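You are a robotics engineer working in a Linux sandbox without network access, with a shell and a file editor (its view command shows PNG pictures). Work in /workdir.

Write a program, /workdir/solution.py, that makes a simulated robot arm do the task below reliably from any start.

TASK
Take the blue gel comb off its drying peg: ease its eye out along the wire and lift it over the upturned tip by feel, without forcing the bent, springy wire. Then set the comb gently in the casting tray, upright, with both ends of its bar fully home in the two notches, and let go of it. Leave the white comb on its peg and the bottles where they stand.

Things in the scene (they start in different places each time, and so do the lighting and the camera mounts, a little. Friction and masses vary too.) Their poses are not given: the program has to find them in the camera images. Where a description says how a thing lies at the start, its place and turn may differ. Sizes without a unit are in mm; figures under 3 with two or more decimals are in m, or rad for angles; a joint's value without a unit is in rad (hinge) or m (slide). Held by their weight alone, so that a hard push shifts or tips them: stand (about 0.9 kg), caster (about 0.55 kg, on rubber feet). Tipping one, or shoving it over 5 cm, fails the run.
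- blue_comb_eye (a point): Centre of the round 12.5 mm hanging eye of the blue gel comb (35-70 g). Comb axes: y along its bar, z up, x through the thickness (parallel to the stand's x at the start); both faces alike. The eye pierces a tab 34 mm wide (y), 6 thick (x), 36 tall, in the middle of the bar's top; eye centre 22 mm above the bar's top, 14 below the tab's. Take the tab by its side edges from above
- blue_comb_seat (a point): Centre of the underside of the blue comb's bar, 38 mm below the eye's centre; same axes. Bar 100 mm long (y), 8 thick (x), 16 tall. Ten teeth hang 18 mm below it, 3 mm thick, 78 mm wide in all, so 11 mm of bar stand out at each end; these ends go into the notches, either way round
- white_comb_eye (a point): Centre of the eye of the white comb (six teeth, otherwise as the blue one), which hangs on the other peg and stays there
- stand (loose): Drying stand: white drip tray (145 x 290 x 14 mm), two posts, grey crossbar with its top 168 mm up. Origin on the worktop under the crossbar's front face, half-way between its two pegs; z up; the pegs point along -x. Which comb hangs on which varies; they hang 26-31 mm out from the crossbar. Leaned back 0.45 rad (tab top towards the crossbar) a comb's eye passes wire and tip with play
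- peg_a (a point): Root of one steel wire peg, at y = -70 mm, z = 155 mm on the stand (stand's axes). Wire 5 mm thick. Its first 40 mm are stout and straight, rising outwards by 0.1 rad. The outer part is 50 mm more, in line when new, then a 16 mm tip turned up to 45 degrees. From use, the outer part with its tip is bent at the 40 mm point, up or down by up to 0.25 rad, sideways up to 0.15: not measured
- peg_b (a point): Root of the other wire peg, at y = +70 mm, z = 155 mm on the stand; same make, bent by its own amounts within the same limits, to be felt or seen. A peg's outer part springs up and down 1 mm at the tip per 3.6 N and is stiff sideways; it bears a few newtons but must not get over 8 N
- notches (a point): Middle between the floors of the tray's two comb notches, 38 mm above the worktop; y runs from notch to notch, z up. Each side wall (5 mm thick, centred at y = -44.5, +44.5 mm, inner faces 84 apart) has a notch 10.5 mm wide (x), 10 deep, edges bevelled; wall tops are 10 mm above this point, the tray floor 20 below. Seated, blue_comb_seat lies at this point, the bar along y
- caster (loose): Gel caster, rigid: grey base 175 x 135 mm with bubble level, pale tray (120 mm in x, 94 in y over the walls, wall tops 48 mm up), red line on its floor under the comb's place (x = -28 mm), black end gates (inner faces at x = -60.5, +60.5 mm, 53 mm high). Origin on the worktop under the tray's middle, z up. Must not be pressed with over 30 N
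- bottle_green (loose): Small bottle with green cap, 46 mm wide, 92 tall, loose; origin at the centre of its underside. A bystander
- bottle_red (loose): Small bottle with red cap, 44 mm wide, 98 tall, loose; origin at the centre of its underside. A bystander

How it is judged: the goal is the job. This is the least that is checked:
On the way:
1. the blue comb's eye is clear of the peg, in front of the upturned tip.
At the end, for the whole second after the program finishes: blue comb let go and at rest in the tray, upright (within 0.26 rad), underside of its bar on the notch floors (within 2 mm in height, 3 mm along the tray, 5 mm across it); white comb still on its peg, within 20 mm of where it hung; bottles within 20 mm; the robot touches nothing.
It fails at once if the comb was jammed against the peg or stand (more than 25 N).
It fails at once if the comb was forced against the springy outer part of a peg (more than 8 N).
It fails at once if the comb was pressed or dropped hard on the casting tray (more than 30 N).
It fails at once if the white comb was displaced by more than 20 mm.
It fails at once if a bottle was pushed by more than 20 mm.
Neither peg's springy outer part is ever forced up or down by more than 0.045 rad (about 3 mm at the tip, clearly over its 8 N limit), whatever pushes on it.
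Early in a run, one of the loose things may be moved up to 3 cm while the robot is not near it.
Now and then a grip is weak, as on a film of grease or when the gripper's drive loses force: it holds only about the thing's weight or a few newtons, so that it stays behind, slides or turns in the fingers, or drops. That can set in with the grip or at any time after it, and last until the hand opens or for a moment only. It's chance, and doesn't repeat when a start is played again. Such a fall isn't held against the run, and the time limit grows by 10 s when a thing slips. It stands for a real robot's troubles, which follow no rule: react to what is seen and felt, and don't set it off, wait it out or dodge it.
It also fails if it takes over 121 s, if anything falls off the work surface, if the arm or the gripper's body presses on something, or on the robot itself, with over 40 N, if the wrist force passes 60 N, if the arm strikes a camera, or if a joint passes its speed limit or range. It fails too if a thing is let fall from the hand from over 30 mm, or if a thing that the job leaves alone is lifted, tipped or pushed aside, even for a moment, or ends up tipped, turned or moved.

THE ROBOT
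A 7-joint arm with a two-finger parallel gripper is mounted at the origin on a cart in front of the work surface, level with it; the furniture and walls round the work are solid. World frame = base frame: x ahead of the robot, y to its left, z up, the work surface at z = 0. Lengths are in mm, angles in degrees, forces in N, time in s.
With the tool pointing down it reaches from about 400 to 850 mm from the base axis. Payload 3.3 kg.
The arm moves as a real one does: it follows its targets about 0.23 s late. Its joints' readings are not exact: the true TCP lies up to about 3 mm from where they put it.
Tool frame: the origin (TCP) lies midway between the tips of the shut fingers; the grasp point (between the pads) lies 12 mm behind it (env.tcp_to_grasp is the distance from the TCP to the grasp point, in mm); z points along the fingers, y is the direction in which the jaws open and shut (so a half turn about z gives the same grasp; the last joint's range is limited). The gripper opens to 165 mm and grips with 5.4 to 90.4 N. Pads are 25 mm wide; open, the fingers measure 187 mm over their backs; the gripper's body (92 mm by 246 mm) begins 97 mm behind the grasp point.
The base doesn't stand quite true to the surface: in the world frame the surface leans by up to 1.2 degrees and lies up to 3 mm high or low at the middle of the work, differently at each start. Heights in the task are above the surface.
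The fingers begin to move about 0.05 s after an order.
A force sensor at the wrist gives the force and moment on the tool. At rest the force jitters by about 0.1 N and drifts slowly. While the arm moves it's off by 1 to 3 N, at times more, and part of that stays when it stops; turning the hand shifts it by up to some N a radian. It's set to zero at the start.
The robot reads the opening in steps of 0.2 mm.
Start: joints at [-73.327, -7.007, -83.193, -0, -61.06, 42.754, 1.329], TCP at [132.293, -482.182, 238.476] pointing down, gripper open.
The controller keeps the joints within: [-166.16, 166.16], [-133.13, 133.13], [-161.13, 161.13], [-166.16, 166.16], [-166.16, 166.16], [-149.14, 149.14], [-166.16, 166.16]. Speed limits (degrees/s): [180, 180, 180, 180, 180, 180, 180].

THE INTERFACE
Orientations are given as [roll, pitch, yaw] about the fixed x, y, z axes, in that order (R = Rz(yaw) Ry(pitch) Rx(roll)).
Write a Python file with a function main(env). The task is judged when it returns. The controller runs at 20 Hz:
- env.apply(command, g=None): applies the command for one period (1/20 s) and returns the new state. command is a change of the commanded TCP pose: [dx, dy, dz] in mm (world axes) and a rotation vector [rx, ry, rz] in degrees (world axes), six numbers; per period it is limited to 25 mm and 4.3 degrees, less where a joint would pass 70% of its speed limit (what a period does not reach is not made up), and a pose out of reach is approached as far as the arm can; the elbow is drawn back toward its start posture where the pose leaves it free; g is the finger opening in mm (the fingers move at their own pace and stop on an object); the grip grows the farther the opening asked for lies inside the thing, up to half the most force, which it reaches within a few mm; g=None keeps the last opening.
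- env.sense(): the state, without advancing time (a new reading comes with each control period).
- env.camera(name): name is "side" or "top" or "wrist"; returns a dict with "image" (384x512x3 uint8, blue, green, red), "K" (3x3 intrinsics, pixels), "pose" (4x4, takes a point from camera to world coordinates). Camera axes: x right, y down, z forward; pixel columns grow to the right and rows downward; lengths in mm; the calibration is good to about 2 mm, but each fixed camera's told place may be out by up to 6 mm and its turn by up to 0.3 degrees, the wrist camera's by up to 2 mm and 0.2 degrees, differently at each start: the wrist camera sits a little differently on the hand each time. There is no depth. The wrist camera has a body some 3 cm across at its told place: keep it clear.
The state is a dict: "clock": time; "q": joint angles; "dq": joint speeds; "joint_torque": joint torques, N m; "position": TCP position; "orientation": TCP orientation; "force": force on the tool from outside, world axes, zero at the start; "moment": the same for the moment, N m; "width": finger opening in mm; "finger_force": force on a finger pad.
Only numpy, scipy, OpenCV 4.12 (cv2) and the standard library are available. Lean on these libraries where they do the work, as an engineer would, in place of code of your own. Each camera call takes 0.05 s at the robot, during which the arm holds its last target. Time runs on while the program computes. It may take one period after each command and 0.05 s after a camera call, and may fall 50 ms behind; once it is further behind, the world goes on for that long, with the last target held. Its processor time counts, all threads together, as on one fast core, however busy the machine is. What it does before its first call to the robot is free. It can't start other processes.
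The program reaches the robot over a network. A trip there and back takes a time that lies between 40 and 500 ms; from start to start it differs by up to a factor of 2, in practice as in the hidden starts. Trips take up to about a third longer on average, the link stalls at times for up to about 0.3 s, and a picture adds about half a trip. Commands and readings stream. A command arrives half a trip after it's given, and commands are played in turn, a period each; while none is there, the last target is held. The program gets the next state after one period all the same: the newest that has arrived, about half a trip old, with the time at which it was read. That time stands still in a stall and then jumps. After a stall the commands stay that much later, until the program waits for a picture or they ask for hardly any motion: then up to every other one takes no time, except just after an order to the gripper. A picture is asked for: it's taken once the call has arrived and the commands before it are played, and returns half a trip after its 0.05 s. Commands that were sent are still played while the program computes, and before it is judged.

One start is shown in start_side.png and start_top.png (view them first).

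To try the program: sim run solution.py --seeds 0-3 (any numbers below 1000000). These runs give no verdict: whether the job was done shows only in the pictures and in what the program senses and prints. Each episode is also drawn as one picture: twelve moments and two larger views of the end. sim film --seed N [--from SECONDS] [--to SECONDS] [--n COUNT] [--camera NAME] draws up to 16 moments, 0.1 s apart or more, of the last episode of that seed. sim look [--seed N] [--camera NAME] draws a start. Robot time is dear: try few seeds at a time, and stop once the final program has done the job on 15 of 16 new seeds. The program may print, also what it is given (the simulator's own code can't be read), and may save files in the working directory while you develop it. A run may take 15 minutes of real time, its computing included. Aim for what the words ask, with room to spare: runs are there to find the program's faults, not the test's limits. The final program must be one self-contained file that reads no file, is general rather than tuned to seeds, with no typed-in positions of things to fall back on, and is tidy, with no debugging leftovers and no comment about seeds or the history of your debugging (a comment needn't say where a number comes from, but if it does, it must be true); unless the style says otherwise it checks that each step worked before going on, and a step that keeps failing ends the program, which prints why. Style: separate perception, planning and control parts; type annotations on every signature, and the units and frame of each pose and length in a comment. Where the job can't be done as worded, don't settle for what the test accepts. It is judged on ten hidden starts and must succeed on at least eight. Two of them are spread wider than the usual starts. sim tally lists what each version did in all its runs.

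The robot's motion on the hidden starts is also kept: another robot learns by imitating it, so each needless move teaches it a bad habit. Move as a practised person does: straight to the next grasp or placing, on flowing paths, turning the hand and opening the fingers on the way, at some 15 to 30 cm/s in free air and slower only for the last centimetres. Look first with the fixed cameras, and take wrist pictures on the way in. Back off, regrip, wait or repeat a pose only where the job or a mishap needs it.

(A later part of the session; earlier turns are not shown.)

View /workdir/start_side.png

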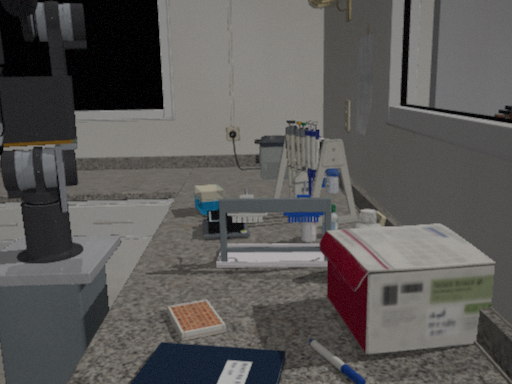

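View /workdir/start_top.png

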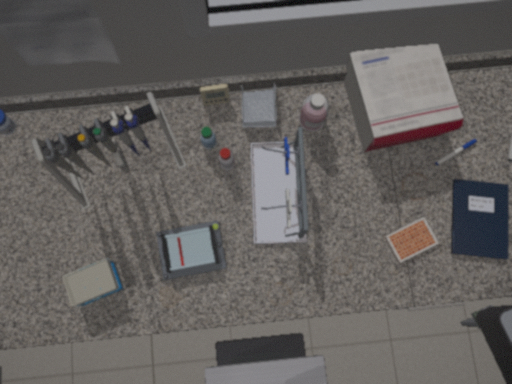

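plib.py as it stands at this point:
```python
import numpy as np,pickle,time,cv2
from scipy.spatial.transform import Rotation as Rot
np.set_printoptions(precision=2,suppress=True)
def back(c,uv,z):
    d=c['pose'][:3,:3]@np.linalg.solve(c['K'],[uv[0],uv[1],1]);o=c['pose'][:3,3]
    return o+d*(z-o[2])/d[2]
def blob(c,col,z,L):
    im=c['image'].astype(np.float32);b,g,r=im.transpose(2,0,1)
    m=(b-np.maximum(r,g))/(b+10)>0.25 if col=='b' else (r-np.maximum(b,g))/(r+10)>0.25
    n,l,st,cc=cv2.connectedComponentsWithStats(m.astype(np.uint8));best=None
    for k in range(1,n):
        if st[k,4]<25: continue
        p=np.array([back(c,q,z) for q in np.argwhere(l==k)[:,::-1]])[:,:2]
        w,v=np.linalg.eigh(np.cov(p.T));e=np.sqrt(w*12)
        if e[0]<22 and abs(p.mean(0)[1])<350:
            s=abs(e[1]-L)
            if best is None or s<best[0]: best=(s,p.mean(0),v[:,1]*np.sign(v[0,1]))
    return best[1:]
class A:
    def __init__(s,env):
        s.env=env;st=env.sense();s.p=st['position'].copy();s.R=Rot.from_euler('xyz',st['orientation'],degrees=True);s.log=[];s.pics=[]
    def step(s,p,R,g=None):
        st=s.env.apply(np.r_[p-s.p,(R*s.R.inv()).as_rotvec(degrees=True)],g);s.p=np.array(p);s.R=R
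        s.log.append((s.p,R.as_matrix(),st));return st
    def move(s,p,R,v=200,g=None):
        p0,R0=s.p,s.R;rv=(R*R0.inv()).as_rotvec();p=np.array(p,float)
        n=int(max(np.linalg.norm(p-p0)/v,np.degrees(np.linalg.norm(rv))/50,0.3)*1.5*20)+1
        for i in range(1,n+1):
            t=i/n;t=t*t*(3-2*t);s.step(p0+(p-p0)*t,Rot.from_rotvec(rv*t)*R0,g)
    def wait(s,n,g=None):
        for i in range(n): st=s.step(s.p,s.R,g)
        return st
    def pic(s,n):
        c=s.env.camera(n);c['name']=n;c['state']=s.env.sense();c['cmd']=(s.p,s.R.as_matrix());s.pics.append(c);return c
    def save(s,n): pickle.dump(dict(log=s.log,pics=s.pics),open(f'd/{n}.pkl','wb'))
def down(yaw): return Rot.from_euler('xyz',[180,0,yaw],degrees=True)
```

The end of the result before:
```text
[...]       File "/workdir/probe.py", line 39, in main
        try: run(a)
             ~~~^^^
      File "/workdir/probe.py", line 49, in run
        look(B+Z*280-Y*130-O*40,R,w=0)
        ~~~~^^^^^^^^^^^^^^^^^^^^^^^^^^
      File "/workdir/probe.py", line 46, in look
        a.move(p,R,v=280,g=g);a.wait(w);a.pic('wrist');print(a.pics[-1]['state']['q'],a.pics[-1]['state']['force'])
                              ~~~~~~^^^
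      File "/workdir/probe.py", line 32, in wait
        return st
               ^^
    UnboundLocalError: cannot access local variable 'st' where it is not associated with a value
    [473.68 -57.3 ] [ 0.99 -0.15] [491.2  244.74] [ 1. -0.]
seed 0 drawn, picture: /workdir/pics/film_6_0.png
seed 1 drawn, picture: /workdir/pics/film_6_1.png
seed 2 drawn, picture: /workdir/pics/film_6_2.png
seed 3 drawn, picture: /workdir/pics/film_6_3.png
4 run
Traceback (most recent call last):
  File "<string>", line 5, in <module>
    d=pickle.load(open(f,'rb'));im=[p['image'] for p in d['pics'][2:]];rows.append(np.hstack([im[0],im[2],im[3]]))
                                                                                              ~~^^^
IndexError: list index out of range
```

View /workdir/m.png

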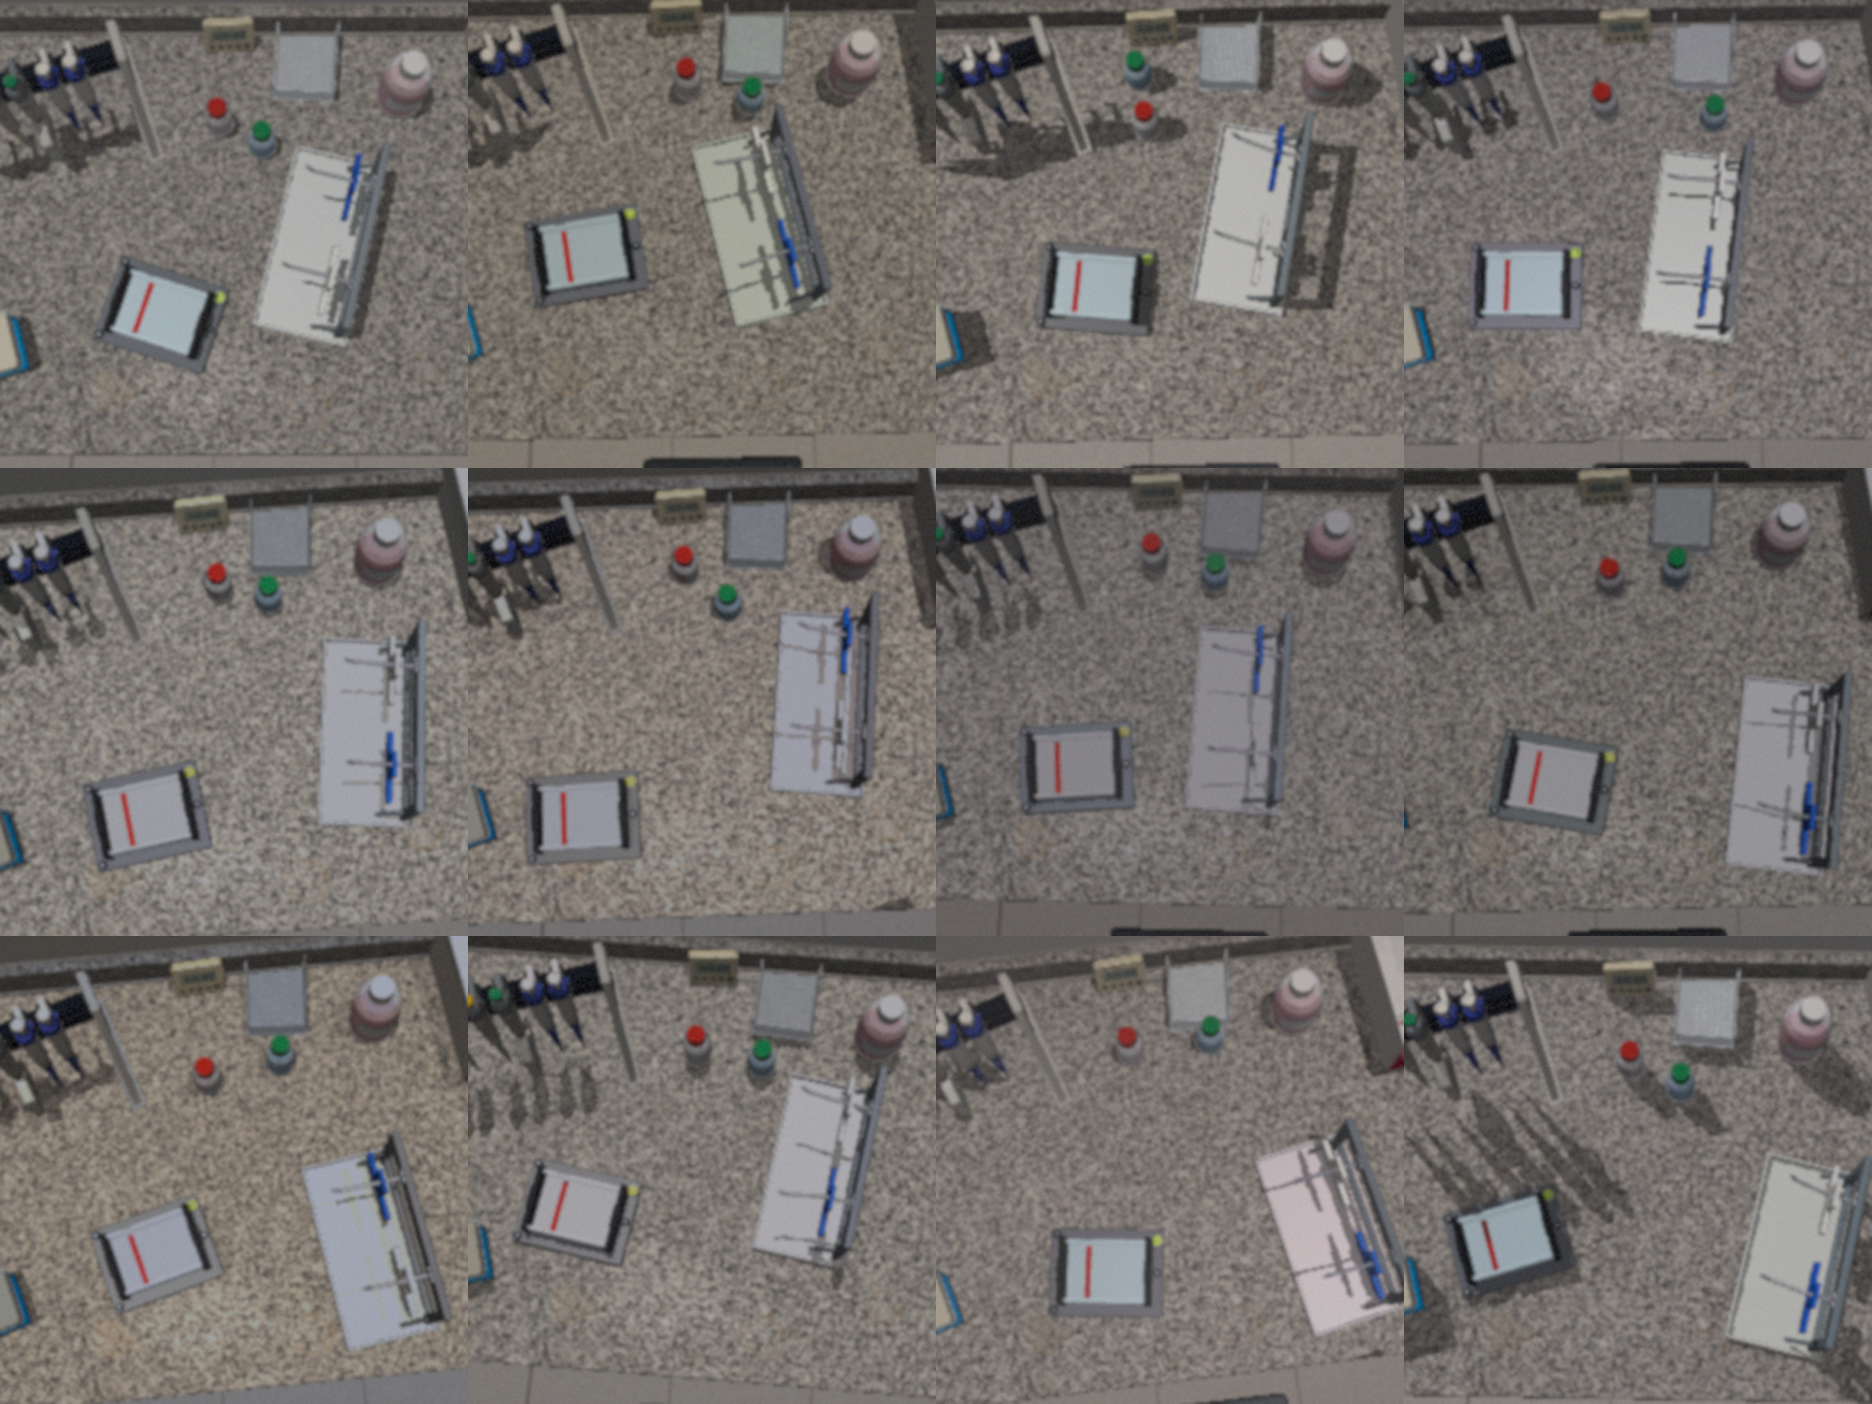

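```bash
cd /workdir; rm d/p2_* m.png; sed -i 's/        for i in range(n): st=s.step(s.p,s.R,g)/        st=None\n        for i in range(n): st=s.step(s.p,s.R,g)/' plib.py probe.py
cat > mont.py <<'E'
import pickle,cv2,numpy as np,glob
rows=[]
for f in sorted(glob.glob('d/p2_*')):
  d=pickle.load(open(f,'rb'));im=[p['image'] for p in d['pics'][2:]];rows.append(np.hstack([im[0],im[2],im[3]]))
cv2.imwrite('m.png',np.vstack(rows))
E
sim run probe.py --seeds 0; python3 mont.py
```

View /workdir/m.png

```text
seed 0: ran (15.88 s)
  peaks (forces smoothed over 0.04 s; joint_speed as a share of its limit): {'wrist_N': 1.78, 'joint_speed': 0.21}
  printed:
    [ 638.2  -121.22] [ 0.97 -0.25] [472.96 191.88] [ 0.95 -0.31]
    [-13.72  -3.82 -75.59   0.51 -60.83  47.39 -88.7 ] [-2.56 -4.94 -0.1 ]
    [-13.07  22.05 -58.03   0.47 -48.63  51.25 -88.26] [-2.44 -4.56 -0.  ]
    [ 16.22 -11.46 -99.06   0.38 -59.64  32.51 -55.62] [-2.58 -4.42 -0.02]
seed 0 drawn, picture: /workdir/pics/film_7_0.png
1 run
```

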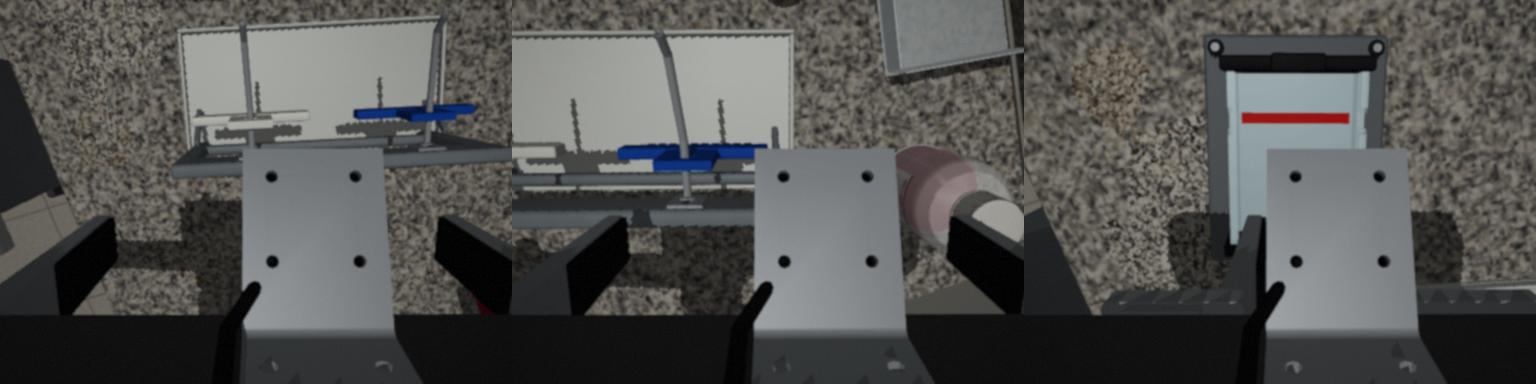

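```bash
cd /workdir; for s in 1 6 10 11; do sim run probe.py --seeds $s | grep -v picture; done; python3 mont.py; python3 -c "
import pickle,cv2,numpy as np,glob
from scipy.spatial.transform import Rotation as Rot
np.set_printoptions(precision=2,suppress=True,linewidth=150)
for f in sorted(glob.glob('d/p2_*')):
  d=pickle.load(open(f,'rb'));print(f,d['pics'][2]['K'][[0,0,1],[0,2,2]],[p['state']['clock'] for p in d['pics']])
  for p in d['pics'][2:]:
    s=p['state'];R=Rot.from_euler('xyz',s['orientation'],degrees=True).as_matrix()
    print(R.T@(p['pose'][:3,3]-s['position']),Rot.from_matrix(R.T@p['pose'][:3,:3]).as_euler('xyz',degrees=True),s['position']-p['cmd'][0],p['pose'][:3,3],s['width'])
d=pickle.load(open(sorted(glob.glob('d/p2_*'))[0],'rb'));P=[p['image'] for p in d['pics']]
z=lambda i:cv2.resize(i,None,fx=4,fy=4,interpolation=cv2.INTER_CUBIC)
cv2.imwrite('z.png',np.hstack([z(P[3][0:240,340:500]),z(P[4][0:240,90:260]),z(P[5][0:240,170:370])]))
"
```

View /workdir/m.png

View /workdir/z.png

```text
seed 1: ran (13.95 s)
  peaks (forces smoothed over 0.04 s; joint_speed as a share of its limit): {'wrist_N': 2.2, 'joint_speed': 0.2}
  printed:
    [505.59 -86.87] [0.98 0.22] [518.32 242.3 ] [0.99 0.15]
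    [ -20.31  -17.77  -86.76    0.16  -66.93   44.13 -122.48] [-1.8   3.7  -0.09]
    [  -9.38    3.57  -78.05    0.11  -55.88   42.59 -112.  ] [-2.06  3.11  0.  ]
    [ 19.11   1.68 -87.46   0.14 -54.78  36.17 -79.83] [-2.02  3.2   0.28]
1 run
seed 6: ran (15.71 s)
  peaks (forces smoothed over 0.04 s; joint_speed as a share of its limit): {'wrist_N': 2.04, 'joint_speed': 0.2}
  printed:
    [612.72 -98.94] [ 1.   -0.08] [452.94 203.63] [1.   0.06]
    [-14.38  -6.68 -78.06   0.5  -62.05  46.58 -99.62] [-1.98 -2.9   0.05]
    [-10.81  18.38 -62.25   0.44 -50.12  49.37 -96.3 ] [-2.07 -2.6   0.16]
    [ 16.99 -10.07 -97.89   0.4  -59.2   32.79 -76.54] [-1.61 -2.91 -0.03]
1 run
seed 10: ran (15.81 s)
  peaks (forces smoothed over 0.04 s; joint_speed as a share of its limit): {'wrist_N': 2.1, 'joint_speed': 0.31}
  printed:
    [ 384.43 -246.62] [0.98 0.19] [430.96 167.01] [ 0.99 -0.14]
    [ -48.46  -18.34  -86.99    0.27  -67.4    44.36 -148.94] [ 1.38 -0.22  0.15]
    [ -30.17   -4.17  -85.13    0.33  -59.02   40.33 -130.96] [ 1.26 -0.3  -0.31]
    [  13.75  -16.71 -103.16    0.46  -61.7    31.81  -68.21] [ 1.28 -0.32 -0.12]
1 run
seed 11: ran (14.35 s, 0.05 s of it while the program computed)
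  peaks (forces smoothed over 0.04 s; joint_speed as a share of its limit): {'wrist_N': 2.0, 'joint_speed': 0.22}
  printed:
    [ 386.04 -199.68] [ 0.97 -0.24] [459.49 262.69] [0.95 0.3 ]
    [ -38.08  -30.4   -94.52    0.24  -73.04   42.91 -113.43] [0.47 1.17 0.29]
    [ -28.28   -7.9   -88.38    0.19  -60.35   39.15 -103.94] [0.51 1.03 0.44]
    [ 23.1   -3.99 -92.65   0.21 -56.76  34.54 -84.1 ] [0.21 1.6  0.02]
1 run
d/p2_2132045.pkl [419.44 255.28 189.23] [0.5833, 1.5, 7.05, 8.1333, 10.4417, 14.3]
[ -62.82   12.58 -210.48] [-12.7    0.06 -87.59] [-0.61 -2.94  2.5 ] [505.22 -67.87 493.51] 165.20499999999998
[ -72.23   10.14 -210.59] [-12.71  -0.03 -89.93] [-0.16 -2.48  2.55] [510.3  -58.84 493.72] 165.20499999999998
[ -72.08   12.63 -210.94] [-12.71  -0.02 -89.94] [-0.26 -2.49  3.02] [689.14 -95.3  409.53] 165.20499999999998
[ -71.82    8.4  -211.49] [-12.71  -0.04 -89.99] [ 0.04 -2.71  2.56] [465.23 191.85 339.62] 34.075
d/p2_2132297.pkl [419.44 255.28 189.23] [0.3583, 0.95, 6.8583, 7.575, 9.5083, 12.475]
[ -69.75   10.28 -210.73] [-12.72  -0.01 -88.51] [ 0.07 -0.37  1.6 ] [362.56 -88.99 492.51] 165.20499999999998
[ -72.73   10.02 -210.61] [-12.69  -0.04 -90.02] [ 0.23 -0.93  0.96] [362.33 -86.6  491.76] 165.20499999999998
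[ -72.76   11.99 -211.01] [-12.76   0.09 -90.04] [0.03 0.04 1.77] [538.41 -36.31 407.96] 165.20499999999998
[ -70.76   11.03 -211.06] [-12.69   0.1  -90.  ] [-0.23 -0.92  1.63] [507.45 240.04 337.85] 34.075
d/p2_2132464.pkl [419.44 255.28 189.23] [0.5917, 1.4167, 7.2, 8.3333, 10.625, 14.1417]
[ -66.35   12.75 -210.45] [-12.71  -0.03 -87.9 ] [ 0.16 -2.41  2.49] [472.28 -65.3  493.45] 165.20499999999998
[ -72.23   10.14 -210.6 ] [-12.71  -0.03 -89.93] [ 0.69 -2.06  2.58] [475.65 -59.2  493.7 ] 165.20499999999998
[ -72.33   11.15 -210.83] [-12.73   0.19 -89.97] [-0.67 -1.75  2.99] [659.1  -63.7  409.39] 165.20499999999998
[ -70.76    8.07 -211.85] [-12.71  -0.04 -89.85] [ 1.03 -2.34  2.7 ] [445.47 199.92 340.07] 34.075
d/p2_2132657.pkl [419.44 255.28 189.23] [0.5167, 1.2667, 7.4833, 8.45, 10.5833, 14.275]
[ -70.64    8.13 -211.36] [-12.69   0.04 -88.12] [ 0.61 -2.67  2.76] [ 244.2  -246.83  494.71] 165.20499999999998
[ -72.24   10.13 -210.61] [-12.71  -0.03 -89.93] [ 0.66 -2.25  2.54] [ 241.67 -245.24  493.72] 165.20499999999998
[ -72.43   11.61 -210.95] [-12.71  -0.05 -89.97] [ 0.04 -2.6   2.88] [ 419.46 -201.01  409.39] 165.20499999999998
[ -69.56   11.27 -210.55] [-12.68   0.01 -90.17] [-0.41 -2.62  2.5 ] [419.52 163.84 338.62] 34.075
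d/p2_2132823.pkl [419.44 255.28 189.23] [0.425, 1.0, 6.45, 7.1833, 9.175, 12.875]
[ -67.57    4.84 -211.47] [-12.73   0.02 -87.65] [-0.32 -1.39  2.76] [ 261.9  -142.23  494.51] 165.20499999999998
[ -72.26   10.09 -210.62] [-12.7   -0.02 -89.94] [-0.64 -0.87  2.56] [ 257.47 -135.8   493.46] 165.20499999999998
[ -72.7    11.92 -210.71] [-12.7   -0.09 -90.02] [-0.84 -1.06  2.91] [ 437.19 -170.48  408.83] 165.20499999999998
[ -70.96   11.21 -210.96] [-12.71  -0.01 -89.77] [-0.51 -1.89  2.73] [448.46 257.75 338.95] 34.075
```

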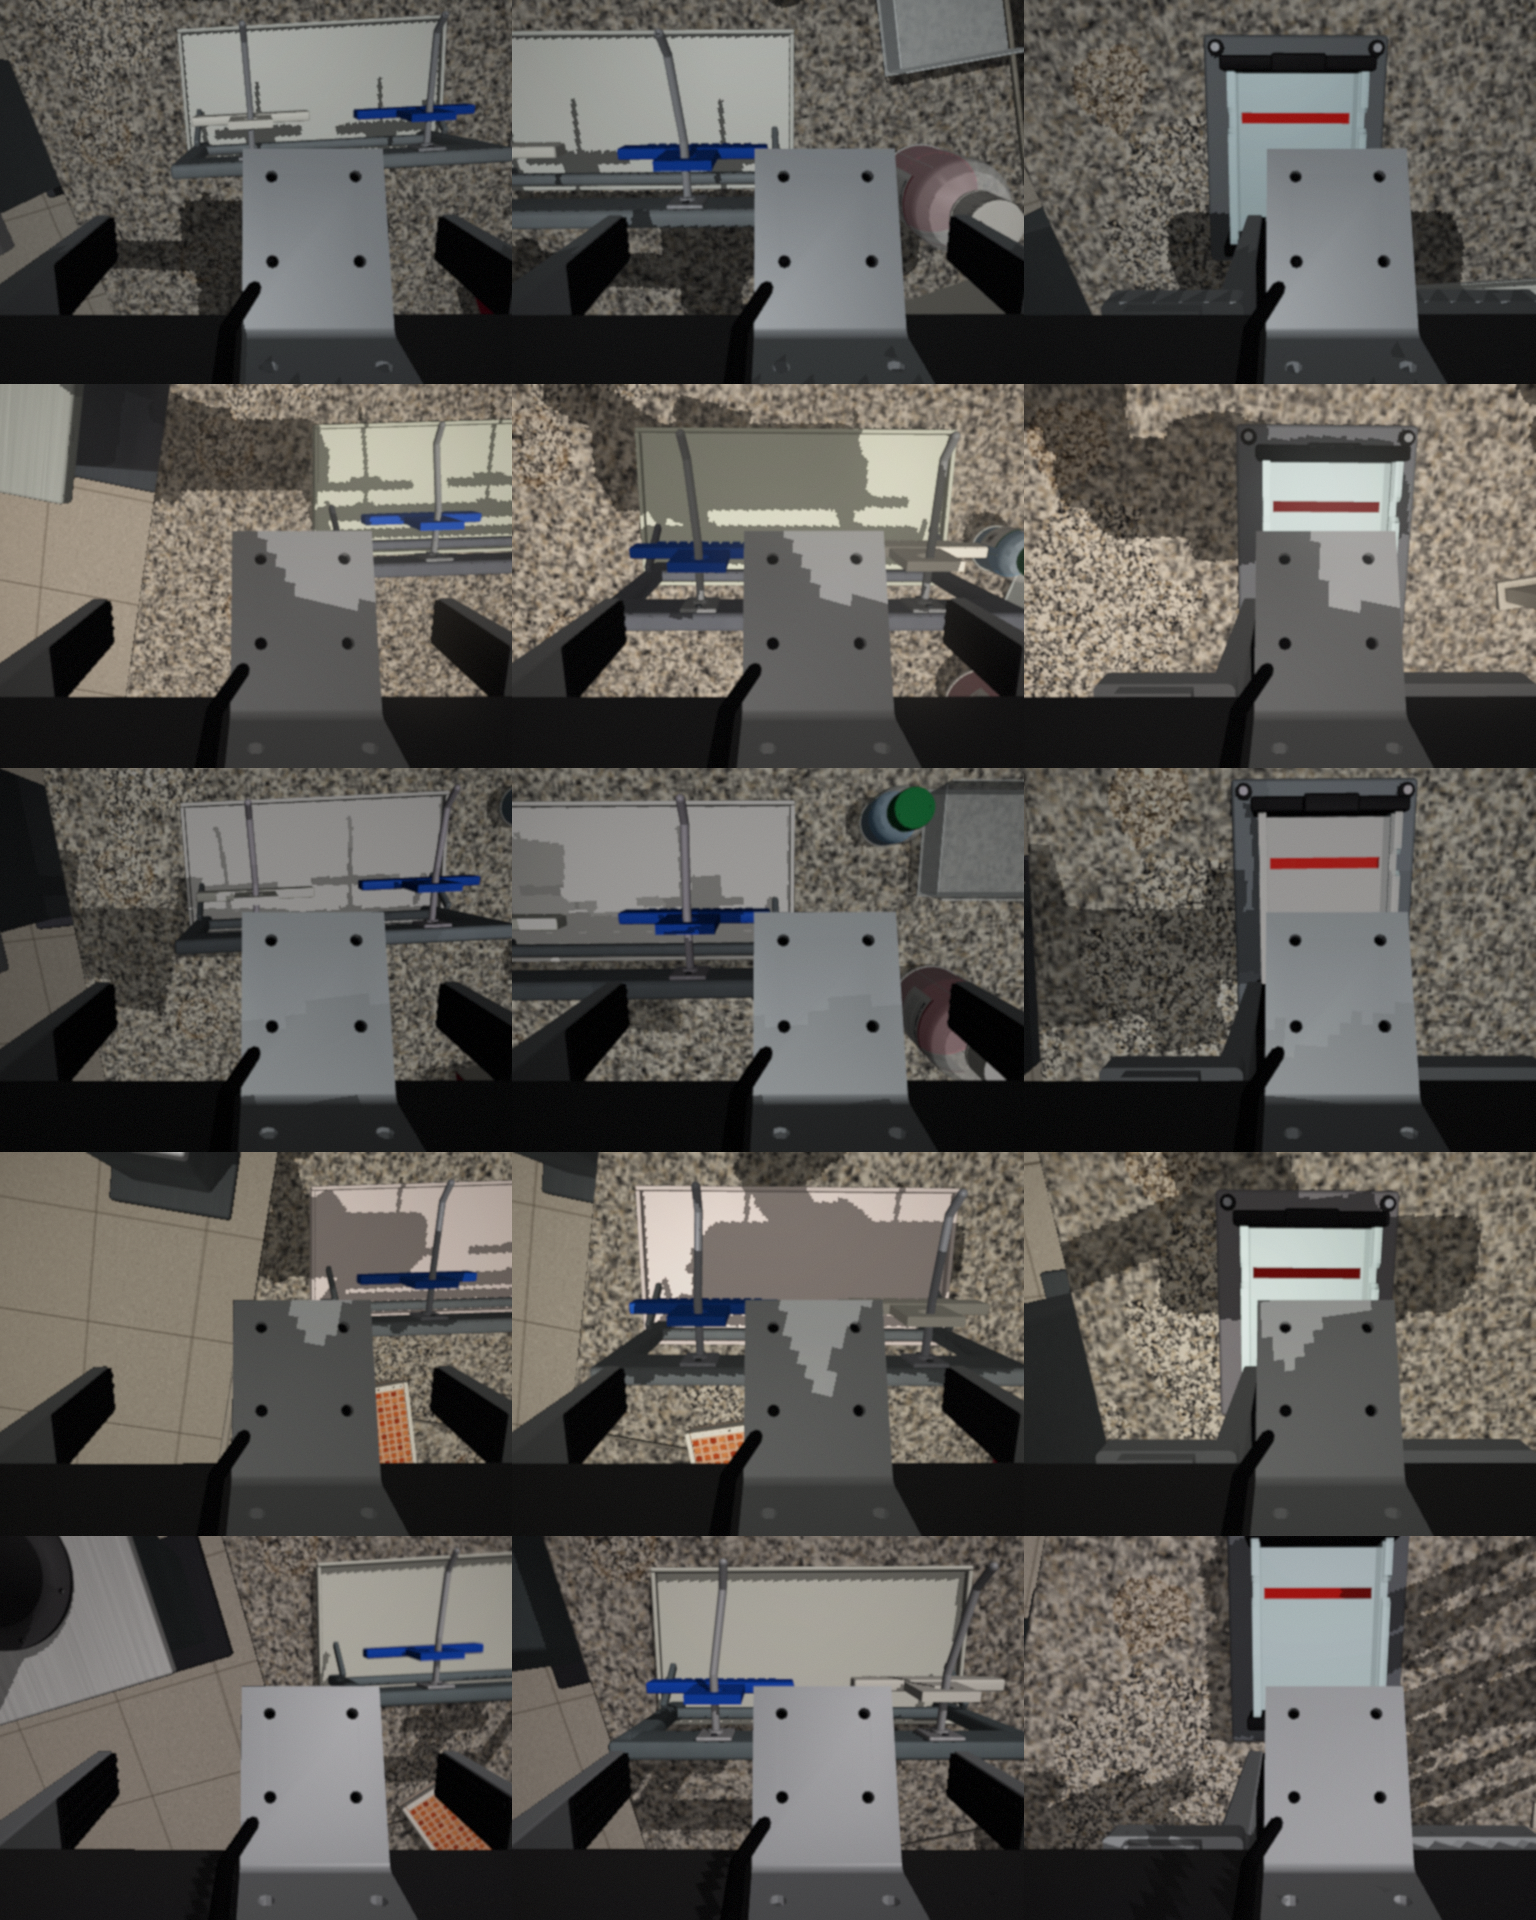

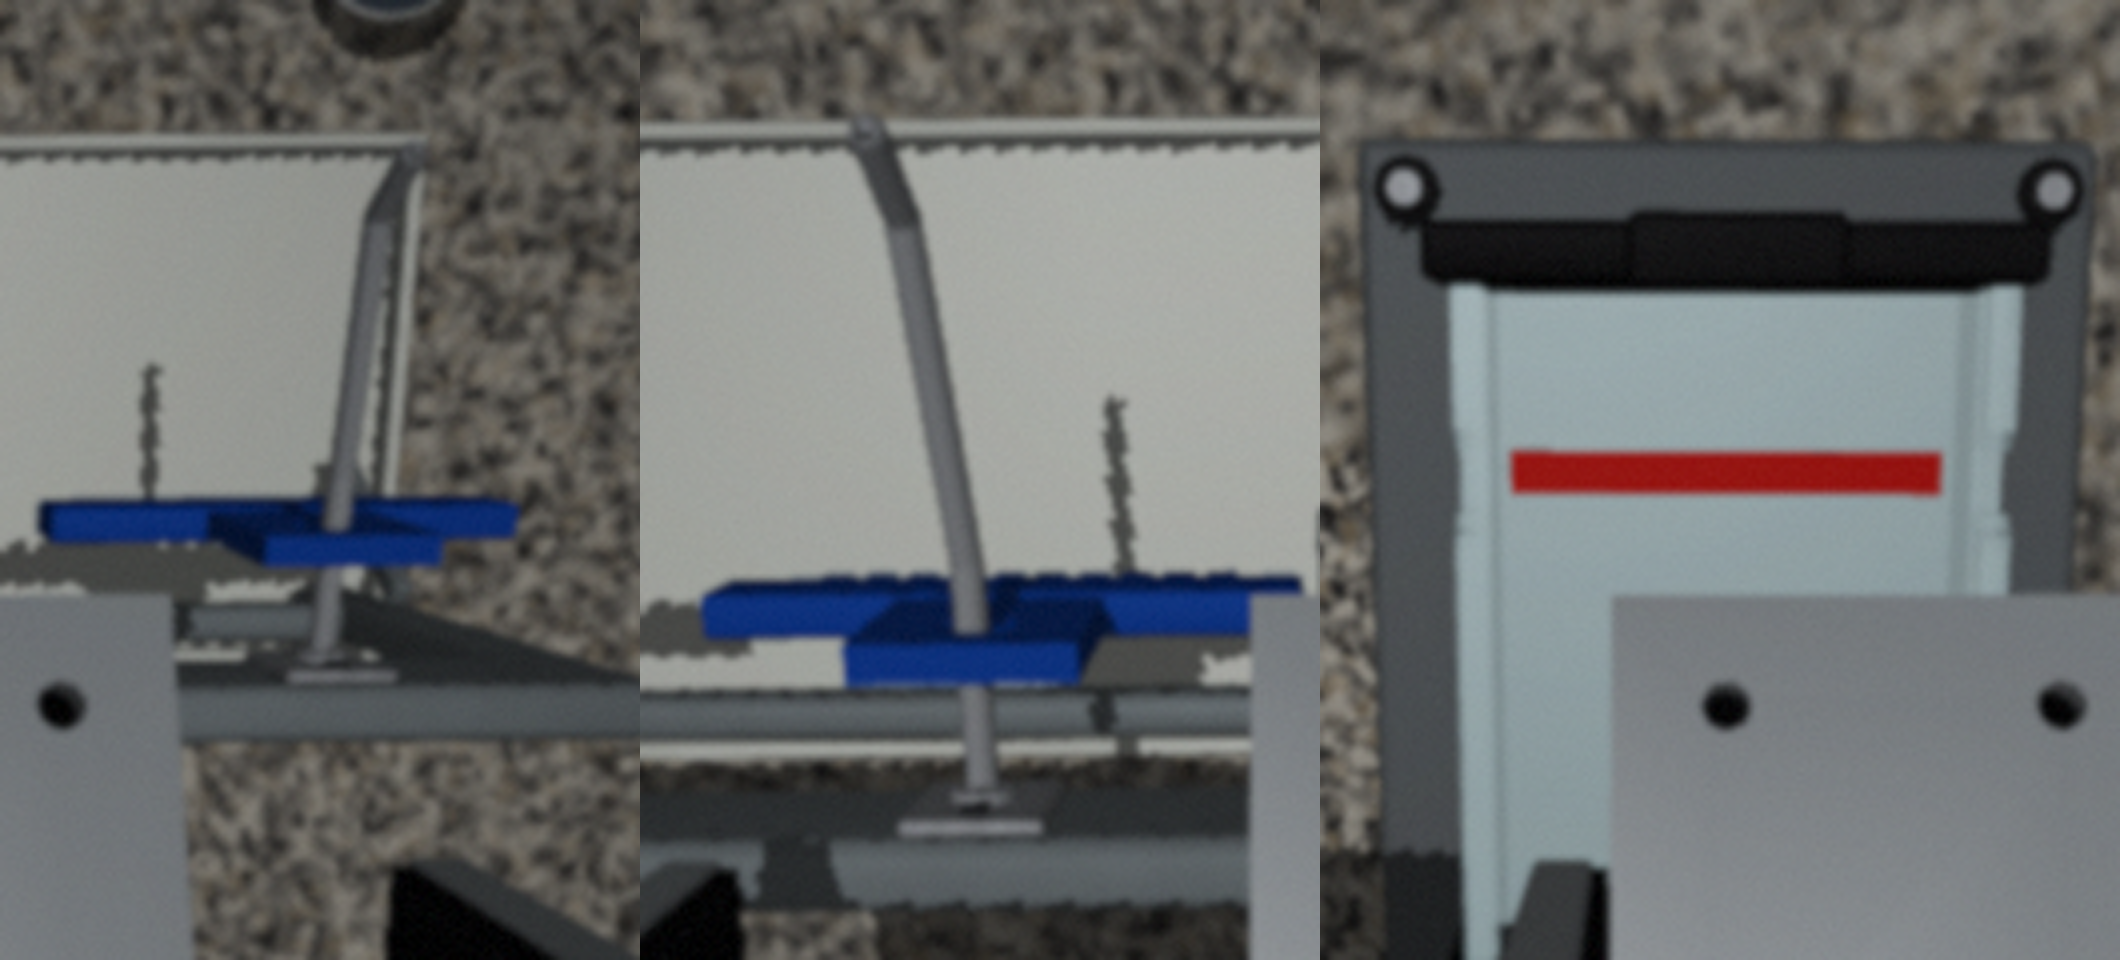

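```bash
cd /workdir; mkdir -p w; for s in $(seq 0 79); do f=$(sim look --seed $s --camera wrist | cut -d' ' -f2); mv $f w/$s.png; done; ls w | wc -l
cat > plot.py <<'E'
import numpy as np,cv2
def plot(t,panels,fn,W=1500,H=220):
    out=[]
    for name,Y in panels:
        Y=np.array(Y,float).reshape(len(t),-1);im=np.full((H,W,3),255,np.uint8)
        lo,hi=np.nanmin(Y),np.nanmax(Y);hi+=1e-6
        X=50+(np.array(t)-t[0])/(t[-1]-t[0])*(W-60)
        for s in range(int(t[0])+1,int(t[-1])+1):
            x=int(50+(s-t[0])/(t[-1]-t[0])*(W-60));cv2.line(im,(x,0),(x,H),(225,225,225));cv2.putText(im,str(s),(x,H-3),0,.35,(0,0,0))
        for v in np.linspace(lo,hi,5):
            y=int(H-15-(v-lo)/(hi-lo)*(H-30));cv2.line(im,(50,y),(W,y),(225,225,225));cv2.putText(im,'%.2f'%v,(0,y+3),0,.38,(0,0,0))
        for k in range(Y.shape[1]):
            cv2.polylines(im,[np.c_[X,H-15-(Y[:,k]-lo)/(hi-lo)*(H-30)].astype(np.int32)],False,[(0,0,255),(0,160,0),(255,0,0),(0,0,0),(200,0,200),(0,160,200),(120,120,120)][k],1,cv2.LINE_AA)
        cv2.putText(im,name,(60,12),0,.45,(0,0,0));out.append(im)
    cv2.imwrite(fn,np.vstack(out))
E
python3 -c "
import pickle,glob,numpy as np
from plot import plot
import cv2
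ims=[]
for f in sorted(glob.glob('d/p2_*'))[:3]:
  d=pickle.load(open(f,'rb'));L=d['log'];t=[l[2]['clock'] for l in L]
  print(d['pics'][0]['state']['position'],d['pics'][1]['state']['position'],d['pics'][1]['state']['orientation'],L[0][0])
  plot(t,[('F',[l[2]['force'] for l in L]),('err',[np.clip(l[2]['position']-l[0],-8,8) for l in L])],'p.png');ims.append(cv2.imread('p.png'))
cv2.imwrite('p.png',np.vstack(ims))
"
```

View /workdir/p.png

```text
80
[ 132.46813763 -479.6914482   235.9387676 ] [ 132.46874832 -479.69240384  235.94006706] [-179.99092284   -0.4656406   105.46406254] [ 132.66016827 -479.56526134  236.00009449]
[ 131.33469406 -482.04107349  237.26999453] [ 131.33309935 -482.03658313  237.27374193] [-1.79996585e+02 -1.62538171e-01  1.05197461e+02] [ 131.59656324 -482.10631652  237.30091677]
[ 131.63565507 -480.12276431  235.90561427] [ 131.63458182 -480.12566693  235.90984025] [179.91448312  -0.43611445 105.18857545] [ 131.82417485 -479.99488761  235.96680452]
```

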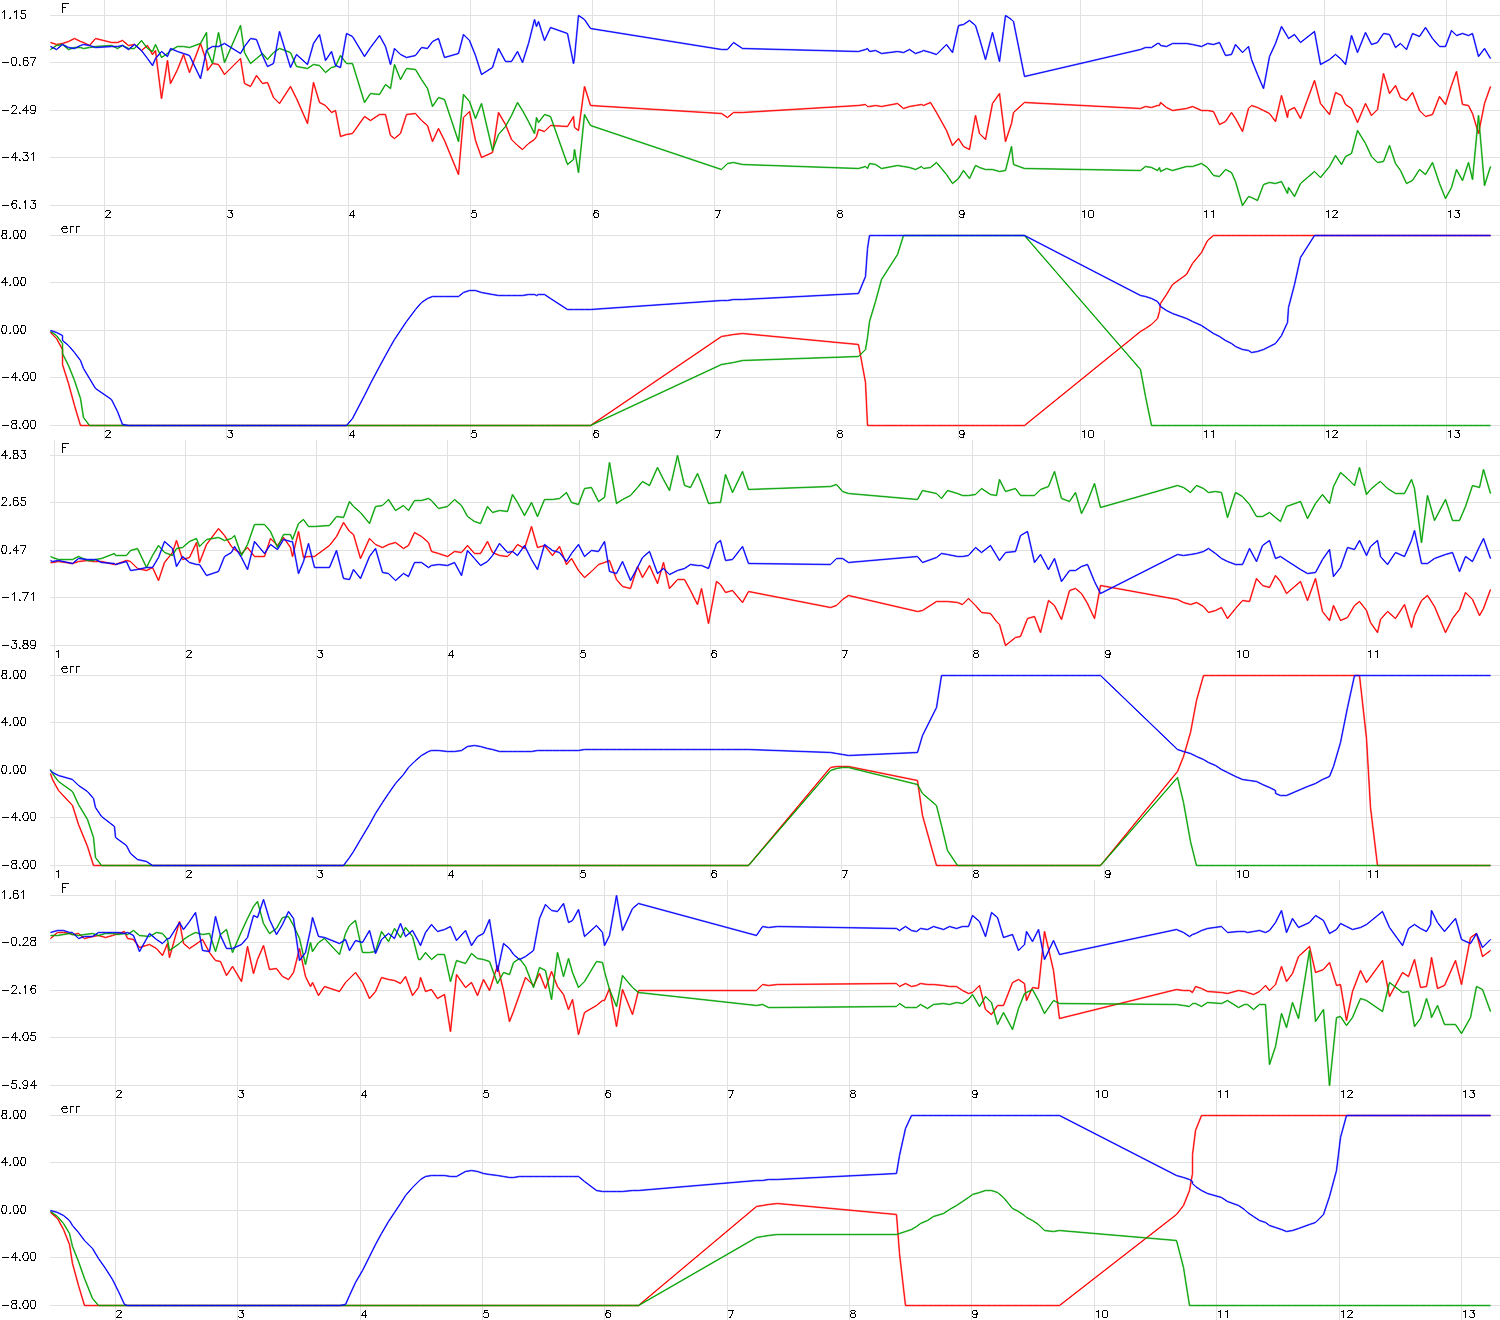

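```bash
cd /workdir; cat > cal.py <<'E'
import cv2,numpy as np
np.set_printoptions(precision=3,suppress=True,linewidth=150)
from scipy.optimize import least_squares
H0=np.array([[267,176],[351,176],[268,261],[355,261.]])
def holes(im):
    g=cv2.GaussianBlur(im.astype(np.float32).mean(2),(0,0),0.7)
    bg=cv2.morphologyEx(g,cv2.MORPH_CLOSE,cv2.getStructuringElement(cv2.MORPH_ELLIPSE,(19,19)))
    d=1-g/(bg+1);s=cv2.GaussianBlur(d,(0,0),3)
    S=sum(s[int(v)-18:int(v)+19,int(u)-18:int(u)+19] for u,v in H0);j,i=np.unravel_index(S.argmax(),S.shape)
    out=[]
    for u,v in (H0+[i-18,j-18]).astype(int):
        w=np.clip((d[v-10:v+11,u-10:u+11]-0.15)/0.2,0,1);yy,xx=np.mgrid[-10:11,-10:11];w=w*(xx**2+yy**2<90)
        out.append([u+(w*xx).sum()/w.sum(),v+(w*yy).sum()/w.sum()])
    return np.array(out)
if __name__=='__main__':
  ims=[cv2.imread(f'w/{s}.png') for s in range(80)]
  Hs=np.array([holes(i) for i in ims]);print(Hs.mean(0),Hs.std(0),Hs.min(0),Hs.max(0))
  X=(Hs-Hs.mean(0)).reshape(80,-1);print(np.linalg.svd(X)[1]/80**.5)
  # fingertips by template alignment
  def shift(im,box):
    x0,y0,x1,y1=box;f=lambda i:np.clip(i.astype(np.float32).mean(2)/i[230:280,150:200].mean(),0,.55)
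    T=f(ims[0])[y0:y1,x0:x1];r=cv2.matchTemplate(f(im)[y0-12:y1+12,x0-12:x1+12],T,cv2.TM_CCOEFF_NORMED);j,i=np.unravel_index(r.argmax(),r.shape)
    p=lambda a,b,c:0.5*(a-c)/(a-2*b+c)
    return [i-12+p(*r[j,i-1:i+2]),j-12+p(*r[j-1:j+2,i])]
  F=np.array([shift(i,(428,208,470,262)) for i in ims]);print('finger',F.mean(0),F.std(0))
  h=Hs.mean(1)
  for k in (0,1):
    c=np.polyfit(h[:,k],F[:,k],1);print(c,np.std(F[:,k]-np.polyval(c,h[:,k])))
  np.savez('cal.npz',Hs=Hs,F=F)
  m=np.mean([i.astype(float) for i in ims],0).astype(np.uint8);cv2.imwrite('z.png',np.hstack([cv2.resize(m,None,fx=2,fy=2),cv2.resize(ims[0],None,fx=2,fy=2)]))
E
python3 cal.py
```

View /workdir/z.png

```text
[[266.262 170.577]
 [349.807 170.562]
 [266.676 255.006]
 [353.754 255.024]] [[3.948 4.801]
 [4.141 4.796]
 [4.081 4.895]
 [4.285 4.898]] [[258.423 160.981]
 [342.047 161.094]
 [258.585 245.343]
 [345.666 245.511]] [[274.584 178.464]
 [358.724 178.55 ]
 [274.886 263.722]
 [362.87  263.855]]
[9.676 8.142 1.325 0.23  0.145 0.072 0.052 0.039]
Traceback (most recent call last):
  File "/workdir/cal.py", line 25, in <module>
    F=np.array([shift(i,(428,208,470,262)) for i in ims]);print('finger',F.mean(0),F.std(0))
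                ~~~~~^^^^^^^^^^^^^^^^^^^^^
  File "/workdir/cal.py", line 22, in shift
    T=f(ims[0])[y0:y1,x0:x1];r=cv2.matchTemplate(f(im)[y0-12:y1+12,x0-12:x1+12],T,cv2.TM_CCOEFF_NORMED);j,i=np.unravel_index(r.argmax(),r.shape)
                               ~~~~~~~~~~~~~~~~~^^^^^^^^^^^^^^^^^^^^^^^^^^^^^^^^^^^^^^^^^^^^^^^^^^^^^^^
cv2.error: OpenCV(4.12.0) /io/opencv/modules/imgproc/src/templmatch.cpp:1168: error: (-215:Assertion failed) (depth == CV_8U || depth == CV_32F) && type == _templ.type() && _img.dims() <= 2 in function 'matchTemplate'
```

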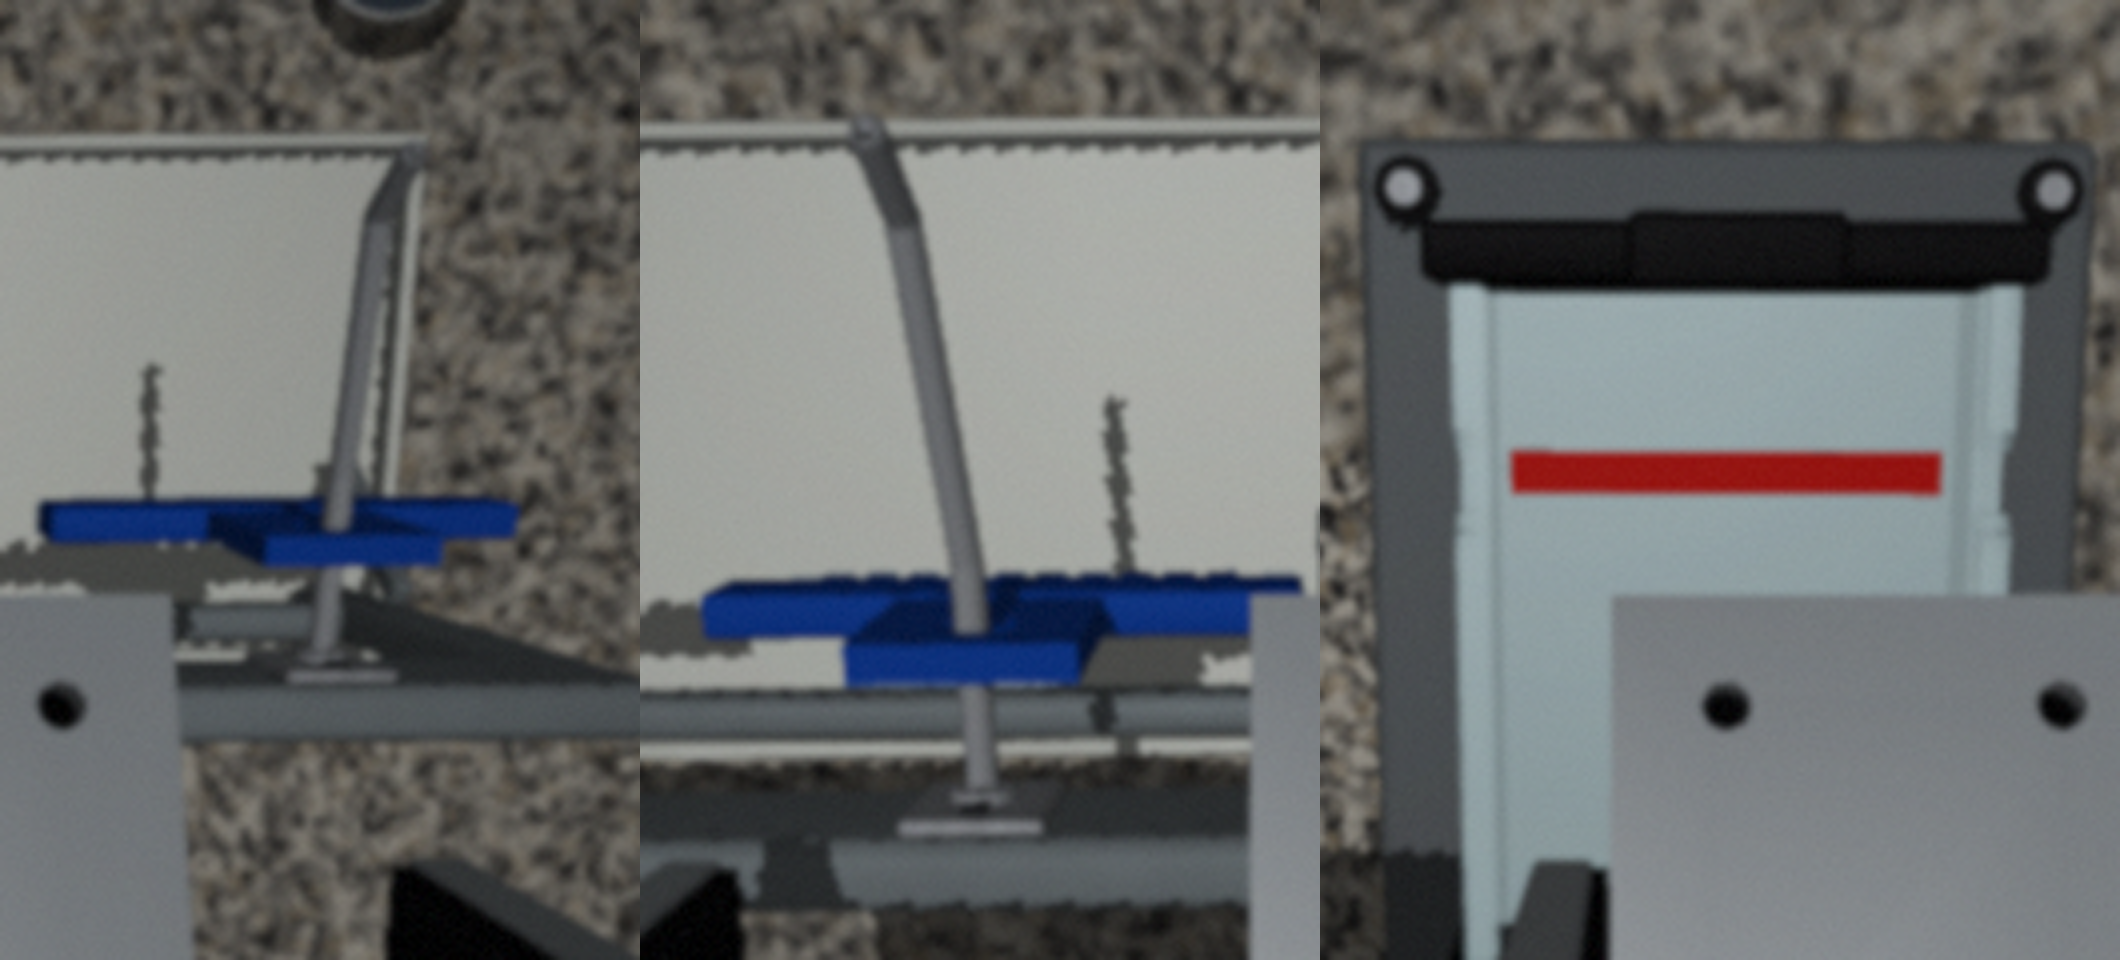

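```bash
cd /workdir; sed -i 's/\.mean(),0,\.55)/.mean(),0,.55).astype(np.float32)/' cal.py; python3 cal.py
```

```text
[[266.262 170.577]
 [349.807 170.562]
 [266.676 255.006]
 [353.754 255.024]] [[3.948 4.801]
 [4.141 4.796]
 [4.081 4.895]
 [4.285 4.898]] [[258.423 160.981]
 [342.047 161.094]
 [258.585 245.343]
 [345.666 245.511]] [[274.584 178.464]
 [358.724 178.55 ]
 [274.886 263.722]
 [362.87  263.855]]
[9.676 8.142 1.325 0.23  0.145 0.072 0.052 0.039]
finger [-1.121 -2.21 ] [1.745 1.958]
[   0.391 -122.077] 0.7012978295031698
[  0.391 -85.507] 0.5174276814202954
```

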